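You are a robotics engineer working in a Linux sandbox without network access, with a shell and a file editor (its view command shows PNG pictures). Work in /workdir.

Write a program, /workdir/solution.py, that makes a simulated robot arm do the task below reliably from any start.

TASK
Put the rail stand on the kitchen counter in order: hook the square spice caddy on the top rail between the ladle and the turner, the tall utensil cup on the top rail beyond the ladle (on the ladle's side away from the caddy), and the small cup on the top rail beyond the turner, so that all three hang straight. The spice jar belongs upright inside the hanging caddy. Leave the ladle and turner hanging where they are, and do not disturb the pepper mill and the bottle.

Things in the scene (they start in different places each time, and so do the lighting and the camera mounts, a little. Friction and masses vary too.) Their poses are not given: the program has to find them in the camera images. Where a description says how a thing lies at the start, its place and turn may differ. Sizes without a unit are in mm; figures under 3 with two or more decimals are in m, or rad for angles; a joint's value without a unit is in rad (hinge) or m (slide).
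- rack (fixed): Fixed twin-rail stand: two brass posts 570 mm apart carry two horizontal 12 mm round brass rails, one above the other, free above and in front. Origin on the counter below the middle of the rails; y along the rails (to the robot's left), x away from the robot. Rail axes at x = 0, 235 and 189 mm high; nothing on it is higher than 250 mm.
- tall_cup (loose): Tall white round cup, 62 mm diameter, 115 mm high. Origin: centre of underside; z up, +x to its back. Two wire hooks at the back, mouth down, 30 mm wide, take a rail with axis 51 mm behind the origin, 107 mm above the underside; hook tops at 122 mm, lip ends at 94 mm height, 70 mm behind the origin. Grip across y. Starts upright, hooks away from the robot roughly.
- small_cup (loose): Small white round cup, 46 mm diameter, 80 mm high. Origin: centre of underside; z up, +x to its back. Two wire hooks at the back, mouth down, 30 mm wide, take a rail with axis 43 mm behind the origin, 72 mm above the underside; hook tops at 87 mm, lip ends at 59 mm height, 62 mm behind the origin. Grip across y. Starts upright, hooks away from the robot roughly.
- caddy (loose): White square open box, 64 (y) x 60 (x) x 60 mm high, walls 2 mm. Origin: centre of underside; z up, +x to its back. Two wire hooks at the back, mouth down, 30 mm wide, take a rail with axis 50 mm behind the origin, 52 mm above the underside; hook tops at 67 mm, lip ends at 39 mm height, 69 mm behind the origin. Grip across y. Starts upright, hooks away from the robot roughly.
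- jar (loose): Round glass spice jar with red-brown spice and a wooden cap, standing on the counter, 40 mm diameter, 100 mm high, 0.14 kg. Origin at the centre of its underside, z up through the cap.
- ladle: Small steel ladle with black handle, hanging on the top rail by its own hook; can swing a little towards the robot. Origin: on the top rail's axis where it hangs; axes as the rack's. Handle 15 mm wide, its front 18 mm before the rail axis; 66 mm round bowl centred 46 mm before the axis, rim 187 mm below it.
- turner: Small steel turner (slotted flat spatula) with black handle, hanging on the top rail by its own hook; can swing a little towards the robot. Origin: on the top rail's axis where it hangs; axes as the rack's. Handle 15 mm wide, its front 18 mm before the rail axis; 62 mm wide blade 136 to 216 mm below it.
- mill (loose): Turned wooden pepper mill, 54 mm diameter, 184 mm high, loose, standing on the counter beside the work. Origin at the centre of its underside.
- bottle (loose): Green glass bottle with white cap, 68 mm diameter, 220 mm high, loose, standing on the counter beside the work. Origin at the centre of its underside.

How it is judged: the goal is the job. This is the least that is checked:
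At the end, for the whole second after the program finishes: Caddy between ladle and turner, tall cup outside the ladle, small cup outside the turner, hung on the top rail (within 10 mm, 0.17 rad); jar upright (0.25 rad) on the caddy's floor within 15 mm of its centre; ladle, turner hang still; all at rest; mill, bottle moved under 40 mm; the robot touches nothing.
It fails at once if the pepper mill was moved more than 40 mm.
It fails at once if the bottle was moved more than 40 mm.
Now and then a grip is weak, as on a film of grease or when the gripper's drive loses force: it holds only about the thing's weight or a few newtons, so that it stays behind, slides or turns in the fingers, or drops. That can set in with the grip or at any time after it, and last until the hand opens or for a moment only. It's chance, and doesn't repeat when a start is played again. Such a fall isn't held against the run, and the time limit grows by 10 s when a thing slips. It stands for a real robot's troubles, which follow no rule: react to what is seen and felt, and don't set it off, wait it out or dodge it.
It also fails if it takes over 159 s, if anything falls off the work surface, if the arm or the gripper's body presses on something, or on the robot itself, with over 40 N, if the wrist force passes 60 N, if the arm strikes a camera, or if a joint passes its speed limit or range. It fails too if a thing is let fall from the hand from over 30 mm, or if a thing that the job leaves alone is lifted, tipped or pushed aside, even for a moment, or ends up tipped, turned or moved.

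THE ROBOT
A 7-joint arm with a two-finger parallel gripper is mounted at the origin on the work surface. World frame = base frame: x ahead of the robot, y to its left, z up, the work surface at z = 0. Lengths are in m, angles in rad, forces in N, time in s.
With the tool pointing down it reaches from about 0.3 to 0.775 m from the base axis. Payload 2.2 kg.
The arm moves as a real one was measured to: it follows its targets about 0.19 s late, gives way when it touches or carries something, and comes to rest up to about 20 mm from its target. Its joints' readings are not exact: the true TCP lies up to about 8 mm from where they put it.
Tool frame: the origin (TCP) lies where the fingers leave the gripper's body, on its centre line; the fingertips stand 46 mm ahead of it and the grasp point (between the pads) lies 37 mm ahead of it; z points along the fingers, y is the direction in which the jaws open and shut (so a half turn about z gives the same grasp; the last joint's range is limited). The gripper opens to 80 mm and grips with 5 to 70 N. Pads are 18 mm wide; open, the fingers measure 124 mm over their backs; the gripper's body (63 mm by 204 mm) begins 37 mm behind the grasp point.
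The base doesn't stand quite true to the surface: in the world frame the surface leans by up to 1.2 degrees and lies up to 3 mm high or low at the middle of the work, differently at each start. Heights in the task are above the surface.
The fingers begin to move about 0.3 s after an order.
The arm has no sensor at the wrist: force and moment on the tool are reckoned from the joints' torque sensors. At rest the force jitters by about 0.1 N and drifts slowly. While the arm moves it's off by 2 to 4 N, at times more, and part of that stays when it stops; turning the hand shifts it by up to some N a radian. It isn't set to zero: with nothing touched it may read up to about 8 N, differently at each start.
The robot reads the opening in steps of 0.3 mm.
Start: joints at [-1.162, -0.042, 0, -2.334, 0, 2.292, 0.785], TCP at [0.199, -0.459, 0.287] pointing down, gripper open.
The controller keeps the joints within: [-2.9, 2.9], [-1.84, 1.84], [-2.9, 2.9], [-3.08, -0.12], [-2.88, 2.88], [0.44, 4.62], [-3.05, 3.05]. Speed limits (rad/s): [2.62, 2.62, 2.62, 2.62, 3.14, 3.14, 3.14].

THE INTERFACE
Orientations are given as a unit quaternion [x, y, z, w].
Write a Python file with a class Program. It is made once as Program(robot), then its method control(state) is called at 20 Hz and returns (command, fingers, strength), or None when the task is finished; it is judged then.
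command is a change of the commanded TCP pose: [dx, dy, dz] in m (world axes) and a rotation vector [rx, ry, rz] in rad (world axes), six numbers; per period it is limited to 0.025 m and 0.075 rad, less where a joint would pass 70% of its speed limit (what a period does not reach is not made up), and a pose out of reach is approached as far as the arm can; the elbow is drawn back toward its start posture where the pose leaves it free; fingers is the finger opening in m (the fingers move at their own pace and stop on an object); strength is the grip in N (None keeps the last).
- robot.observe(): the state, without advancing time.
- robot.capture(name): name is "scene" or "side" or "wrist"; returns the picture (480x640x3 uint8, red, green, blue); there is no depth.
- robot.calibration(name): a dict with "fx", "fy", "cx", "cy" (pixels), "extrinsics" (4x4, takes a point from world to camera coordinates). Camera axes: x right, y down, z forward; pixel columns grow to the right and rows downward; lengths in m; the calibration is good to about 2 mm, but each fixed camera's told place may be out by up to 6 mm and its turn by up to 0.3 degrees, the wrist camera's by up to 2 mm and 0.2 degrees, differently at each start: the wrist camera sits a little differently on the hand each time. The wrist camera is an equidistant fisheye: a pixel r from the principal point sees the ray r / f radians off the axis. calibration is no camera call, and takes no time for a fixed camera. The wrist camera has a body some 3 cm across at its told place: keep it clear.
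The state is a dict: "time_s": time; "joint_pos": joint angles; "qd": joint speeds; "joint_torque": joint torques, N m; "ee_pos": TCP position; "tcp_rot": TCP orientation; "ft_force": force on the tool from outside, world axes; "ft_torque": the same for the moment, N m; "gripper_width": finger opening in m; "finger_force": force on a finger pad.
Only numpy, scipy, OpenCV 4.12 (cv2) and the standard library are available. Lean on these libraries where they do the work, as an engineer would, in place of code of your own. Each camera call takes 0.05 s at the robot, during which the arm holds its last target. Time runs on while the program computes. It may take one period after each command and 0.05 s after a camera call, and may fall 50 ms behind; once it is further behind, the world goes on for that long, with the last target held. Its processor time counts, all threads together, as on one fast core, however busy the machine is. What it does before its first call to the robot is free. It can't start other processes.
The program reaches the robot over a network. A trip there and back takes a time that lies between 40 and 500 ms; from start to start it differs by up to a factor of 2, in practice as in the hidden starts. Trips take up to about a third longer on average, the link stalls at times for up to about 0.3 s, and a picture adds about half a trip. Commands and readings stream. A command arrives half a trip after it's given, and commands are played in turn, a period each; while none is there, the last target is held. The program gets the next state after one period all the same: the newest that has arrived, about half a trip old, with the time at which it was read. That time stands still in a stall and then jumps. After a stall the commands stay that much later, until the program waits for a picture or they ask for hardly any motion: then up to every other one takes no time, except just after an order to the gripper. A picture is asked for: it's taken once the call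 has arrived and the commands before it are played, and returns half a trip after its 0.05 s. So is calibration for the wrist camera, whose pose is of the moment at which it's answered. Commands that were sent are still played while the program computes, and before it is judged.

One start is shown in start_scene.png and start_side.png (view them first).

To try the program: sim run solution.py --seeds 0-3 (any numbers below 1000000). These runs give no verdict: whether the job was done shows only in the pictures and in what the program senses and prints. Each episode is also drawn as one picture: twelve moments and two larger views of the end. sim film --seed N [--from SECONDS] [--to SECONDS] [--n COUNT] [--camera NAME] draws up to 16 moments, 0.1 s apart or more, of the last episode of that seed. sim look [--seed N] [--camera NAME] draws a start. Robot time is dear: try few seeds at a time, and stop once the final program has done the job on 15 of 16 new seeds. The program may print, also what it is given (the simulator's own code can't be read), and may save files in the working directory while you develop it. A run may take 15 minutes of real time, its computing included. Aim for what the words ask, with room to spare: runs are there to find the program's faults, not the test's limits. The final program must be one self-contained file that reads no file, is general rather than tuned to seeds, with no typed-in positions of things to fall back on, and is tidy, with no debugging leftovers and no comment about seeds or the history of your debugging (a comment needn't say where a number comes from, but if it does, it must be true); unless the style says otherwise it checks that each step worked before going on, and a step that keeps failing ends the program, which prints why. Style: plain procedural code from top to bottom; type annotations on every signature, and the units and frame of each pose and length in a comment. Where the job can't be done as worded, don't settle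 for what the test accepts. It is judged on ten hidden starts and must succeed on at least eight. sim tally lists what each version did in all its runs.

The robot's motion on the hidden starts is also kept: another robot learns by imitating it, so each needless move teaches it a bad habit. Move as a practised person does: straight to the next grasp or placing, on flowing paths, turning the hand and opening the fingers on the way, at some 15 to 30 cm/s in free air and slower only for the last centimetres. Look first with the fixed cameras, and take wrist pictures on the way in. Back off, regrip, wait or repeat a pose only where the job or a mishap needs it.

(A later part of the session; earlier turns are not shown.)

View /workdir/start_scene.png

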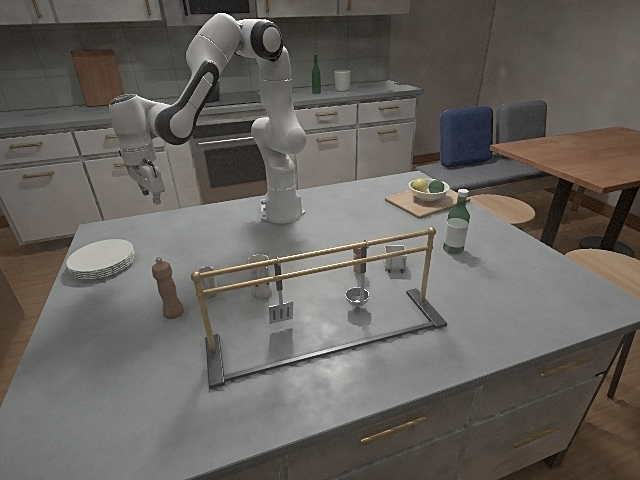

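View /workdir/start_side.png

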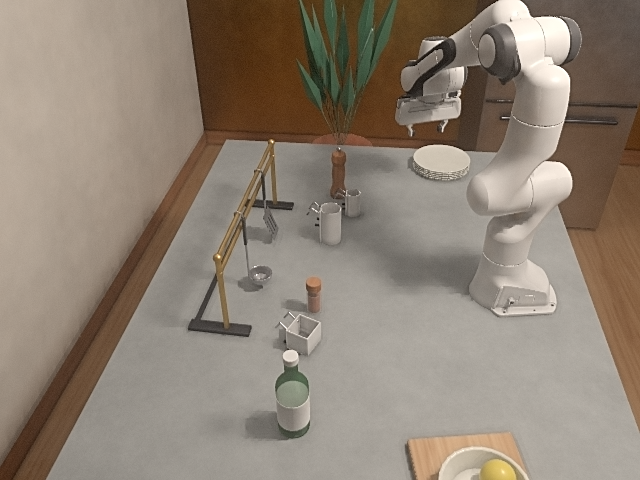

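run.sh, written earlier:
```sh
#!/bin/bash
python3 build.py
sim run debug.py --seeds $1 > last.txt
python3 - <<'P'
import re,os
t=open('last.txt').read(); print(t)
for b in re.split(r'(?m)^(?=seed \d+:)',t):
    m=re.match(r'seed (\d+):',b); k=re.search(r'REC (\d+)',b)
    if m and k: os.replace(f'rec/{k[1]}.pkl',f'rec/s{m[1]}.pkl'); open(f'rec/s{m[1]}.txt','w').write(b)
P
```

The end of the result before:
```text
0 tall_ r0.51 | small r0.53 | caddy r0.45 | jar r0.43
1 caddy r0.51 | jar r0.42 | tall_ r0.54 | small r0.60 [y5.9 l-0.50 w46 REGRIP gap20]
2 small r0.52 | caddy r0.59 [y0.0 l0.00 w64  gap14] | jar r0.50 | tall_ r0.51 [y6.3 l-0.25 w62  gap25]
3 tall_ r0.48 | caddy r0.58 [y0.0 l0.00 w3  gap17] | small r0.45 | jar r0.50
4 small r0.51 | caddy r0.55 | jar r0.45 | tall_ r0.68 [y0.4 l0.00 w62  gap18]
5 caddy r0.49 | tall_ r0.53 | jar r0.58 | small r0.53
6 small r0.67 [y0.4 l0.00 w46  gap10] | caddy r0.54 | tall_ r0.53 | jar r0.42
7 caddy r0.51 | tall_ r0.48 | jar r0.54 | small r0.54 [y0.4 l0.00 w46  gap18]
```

```bash
cd /workdir && md5sum solution.py && sim run solution.py --seeds 2000-2003 | tee fin1.txt
```

```text
91bed5d8fadbc1874033040889628864  solution.py
seed 2000: ran (42.22 s, 2.9 s of it while the program computed)
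  peaks (forces smoothed over 0.04 s; joint_speed as a share of its limit): {'wrist_N': 8.63, 'joint_speed': 0.34}
  printed:
    all three hang on the rail, and the jar stands in the caddy
seed 2001: ran (44.13 s, 3.29 s of it while the program computed)
  peaks (forces smoothed over 0.04 s; joint_speed as a share of its limit): {'wrist_N': 5.06, 'joint_speed': 0.39}
  printed:
    all three hang on the rail, and the jar stands in the caddy
seed 2002: ran (45.24 s, 4.31 s of it while the program computed)
  peaks (forces smoothed over 0.04 s; joint_speed as a share of its limit): {'wrist_N': 6.0, 'joint_speed': 0.38}
  printed:
    all three hang on the rail, and the jar stands in the caddy
seed 2003: ran (17.36 s, 2.52 s of it while the program computed)
  peaks (forces smoothed over 0.04 s; joint_speed as a share of its limit): {'wrist_N': 23.53, 'joint_speed': 0.55}
  printed:
    the hand met something on the way to the small_cup
    the hand met something on the way to the small_cup
    stopped: there is no room to grip the small_cup
seed 2000 drawn, picture: /workdir/pics/film_56_2000.png
seed 2001 drawn, picture: /workdir/pics/film_56_2001.png
seed 2002 drawn, picture: /workdir/pics/film_56_2002.png
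seed 2003 drawn, picture: /workdir/pics/film_56_2003.png
4 run
```

View /workdir/pics/film_56_2003.png

```bash
cd /workdir && ./run.sh 2003; cat sh2.py show.py lg.py
```

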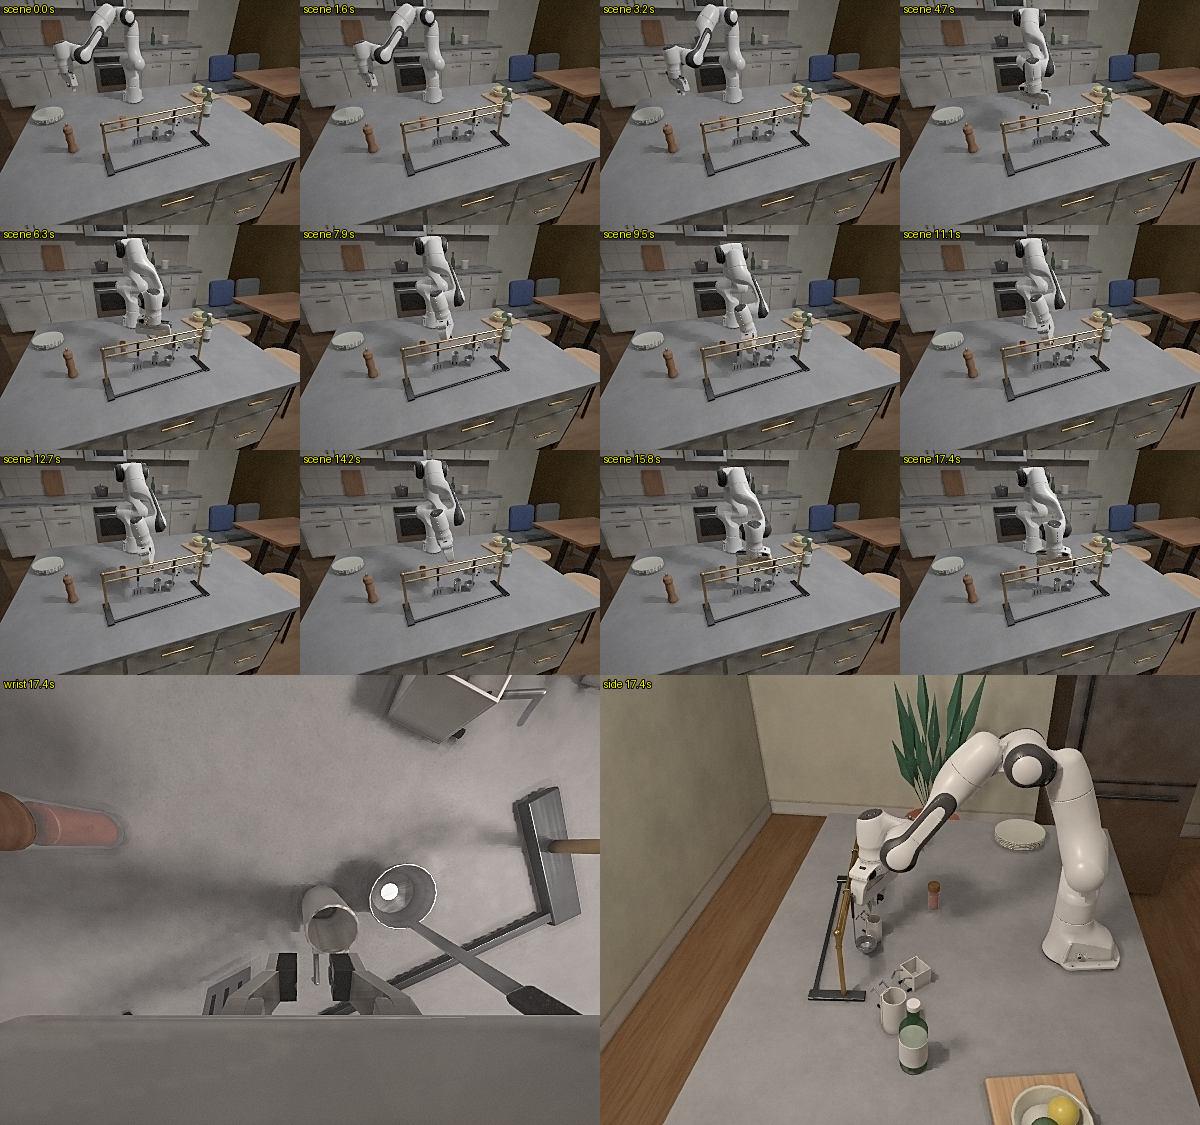

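```text
seed 2003: ran (18.03 s, 3.23 s of it while the program computed)
  peaks (forces smoothed over 0.04 s; joint_speed as a share of its limit): {'wrist_N': 23.48, 'joint_speed': 0.55}
  printed:
      look small_cup 6.1 0.68 [ 2.27 -6.54 -5.4 ] [574.   8.  -5.] -0.54 -0.4
      look small_cup 8.9 0.8 [ 0.62 -0.16  1.84] [574.   8.  -4.] -0.4 -0.41
          grasp [-0.02 -0.01  0.1  -4.71 -0.3   0.  ] 0.003 False 0.019
          in 9.76 miss [-9.63 -8.03 30.52] dF [-7.71 -1.16 22.01]
    the hand met something on the way to the small_cup
      look small_cup 11.2 0.69 [ 9.68  3.54 -0.39] [584.  11.  -4.] -0.41 -0.43
          grasp [-0.02 -0.01  0.1  -4.71 -0.3   0.  ] 0.003 False 0.011
          in 12.18 miss [-10.45  -9.08  30.04] dF [-13.64  -1.58  41.16]
    the hand met something on the way to the small_cup
      look small_cup 13.7 0.66 [11.29  3.25  0.9 ] [595.  14.  -3.] -0.43 -0.38
          travel [167.  -1.   0. 259.]
      look small_cup 16.5 0.42 [ 2.04 -1.4   1.05] [597.  13.  -2.] -0.38 -0.12
          grasp [-0.   -0.02  0.1  -3.14  0.    0.  ] 0.003 False 0.002
    stopped: there is no room to grip the small_cup
    REC 1490083
seed 2003 drawn, picture: /workdir/pics/film_57_2003.png
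1 run

from dev import *
import sys
ims=[]
for a in sys.argv[1:]:
  k,ts=a.split(':');ts=[float(t) for t in ts.split(',')]
  R=pickle.load(open(f'rec/s{k}.pkl','rb'));D={}
  for t in ts:
    i=min((i for i,p in enumerate(R['pics']) if p[0]=='wrist'),key=lambda i:abs(R['pics'][i][2]['time_s']-t))
    im=big(R['pics'][i][1],1);cv2.putText(im,'%s t%.1f'%(k,t),(5,470),0,.7,(0,255,255))
    for j,cam,n,pose,rack in R['show']:
      if j!=i: continue
      v=make_view(R['pics'][i][1],R['wrist'],cam,True)
      draw(im,1,v,held_model(n) if rack is not None or (n=='jar' and pose[2,3]>.1) else np.vstack([rim_model(n,24)]+([hook_model(n)] if n in HOOKED else [])),pose)
      if rack is not None: draw(im,1,v,rack_model(60),rack,(255,0,0))
    ims.append(im)
while len(ims)%3: ims.append(ims[0]*0)
cv2.imwrite('m1.png',np.vstack([np.hstack(ims[i:i+3]) for i in range(0,len(ims),3)]))
from dev import *
import sys
ims=[]
for k in sys.argv[1:]:
    R=pickle.load(open(f'rec/s{k}.pkl','rb')); D={}
    for i,(n,im,st) in enumerate(R['pics']):
        if n=='wrist': D[i]=big(im,1); cv2.putText(D[i],'s%s t%.1f'%(k,st['time_s']),(5,470),0,.7,(0,255,255))
    for i,cam,name,pose,rack in R['show']:
        if i not in D: continue
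        v=make_view(R['pics'][i][1],R['wrist'],cam,True)
        draw(D[i],1,v,held_model(name) if rack is not None or (name=='jar' and pose[2,3]>.1) else np.vstack([rim_model(name,48),hook_model(name) if name in HOOKED else wall_model(name)]),pose)
        if rack is not None: draw(D[i],1,v,rack_model(120),rack,(255,0,0))
    ims+=list(D.values())
while len(ims)%3: ims.append(ims[0]*0)
cv2.imwrite('m1.png',np.vstack([np.hstack(ims[i:i+3]) for i in range(0,len(ims),3)]))
from dev import *
import sys
np.set_printoptions(precision=1)
R=pickle.load(open(f'rec/s{sys.argv[1]}.pkl','rb'))
for st,w,s,f in R['log']:
    if float(sys.argv[2])<st['time_s']<float(sys.argv[3]): print(round(st['time_s'],2),w[:3]*1000,(st['ee_pos'])*1000,st['ft_force'],f,round(st['gripper_width']*1000,1),round(st['finger_force'],1))
```

```bash
cd /workdir && export OMP_NUM_THREADS=1 && python3 lg.py 2003 8.7 10.3; python3 sh2.py 2003:6.1,8.9,11.2; sim film --seed 2003 --from 8.9 --to 10.1 --n 12 --camera wrist
```

View /workdir/m1.png

```text
9.02 [539.4 -17.8 178.4] [535.9 -20.2 177. ] [ 1.8 -5.6  2.8] 0.018 18.0 0.0
9.07 [539.9 -16.9 175.9] [536.1 -20.2 177.2] [ 1.8 -6.3  3.2] 0.018 18.0 0.0
9.12 [540.5 -15.6 172. ] [536.2 -20.2 177.3] [ 1.9 -5.8  2.2] 0.018 18.0 0.0
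9.16 [541.3 -14.  166.6] [536.3 -20.2 177.3] [ 1.8 -5.5  2.2] 0.018 18.0 0.0
9.22 [542.2 -12.1 160.1] [536.3 -20.2 177.4] [ 2.  -5.9  1.7] 0.018 18.0 0.0
9.27 [543.1 -10.  153.1] [536.4 -20.1 177.3] [ 2.6 -6.7  2.3] 0.018 18.0 0.0
9.32 [544.   -8.  145.9] [536.4 -19.6 176.6] [ 1.5 -7.6  1.9] 0.018 18.0 0.0
9.37 [544.9  -6.  138.7] [536.3 -18.6 175.1] [ 1.8 -7.9  1.5] 0.018 18.0 0.0
9.42 [545.8  -4.  131.6] [536.3 -17.  172.3] [ 1.8 -6.6  4.1] 0.018 18.0 0.0
9.46 [546.6  -2.  124.6] [536.6 -15.5 169. ] [ 0.7 -6.6  3.6] 0.018 18.0 0.0
9.51 [547.4  -0.2 118.3] [537.  -13.4 163.8] [ 3.2 -4.   3. ] 0.018 18.0 0.0
9.57 [548.1   1.3 113. ] [537.7 -10.7 156.1] [ 3.  -5.5  2.9] 0.018 18.0 0.0
9.62 [548.6   2.6 108.6] [538.4  -8.3 148.7] [ 3.5 -4.4  3.7] 0.018 18.0 0.0
9.66 [549.1   3.6 105. ] [539.   -6.3 142.1] [ 1.7 -5.4  2.1] 0.018 18.0 0.0
9.71 [549.4   4.4 102. ] [539.8  -4.  134.2] [ 2.2 -6.   3.8] 0.018 18.0 0.0
9.76 [540.5  -2.  126.9] [540.6  -1.9 126.4] [-5.7 -6.9 24.6] 0.018 18.0 14.8
9.82 [540.4  -2.4 128.2] [544.7  -0.7 126. ] [ 2.1 -5.3 13.4] 0.018 18.0 4.9
9.87 [540.1  -3.1 130.9] [546.9   0.5 126.1] [-0.2 -6.3 16.3] 0.018 18.0 6.5
9.92 [539.7  -4.3 134.8] [548.6   1.3 125.9] [-0.7 -6.1 18.2] 0.018 18.0 7.3
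9.97 [539.1  -5.8 140.3] [549.8   1.7 126.1] [-0.2 -5.3 13.1] 0.018 18.0 5.2
10.02 [538.4  -7.7 147.2] [550.    1.7 126.5] [ 1.1 -5.3  8.2] 0.018 18.0 2.3
10.07 [537.5 -10.  155.6] [549.8   1.6 126.9] [ 3.1 -5.8  3.9] 0.018 18.0 0.5
10.12 [536.6 -12.4 164.9] [549.4   1.4 127.3] [ 3.6 -5.3  2.2] 0.018 18.0 0.0
10.17 [535.8 -14.7 174.2] [548.9   0.8 128.2] [ 3.3 -5.5  1.4] 0.018 18.0 0.0
10.22 [535.1 -16.6 182.4] [548.6  -0.3 130.2] [ 0.7 -5.7 -0.8] 0.018 18.0 0.0
10.27 [534.7 -17.9 189.2] [548.4  -1.8 133.8] [ 2.2 -3.9  0.5] 0.018 18.0 0.0
picture: /workdir/pics/part_0_2003.png
```

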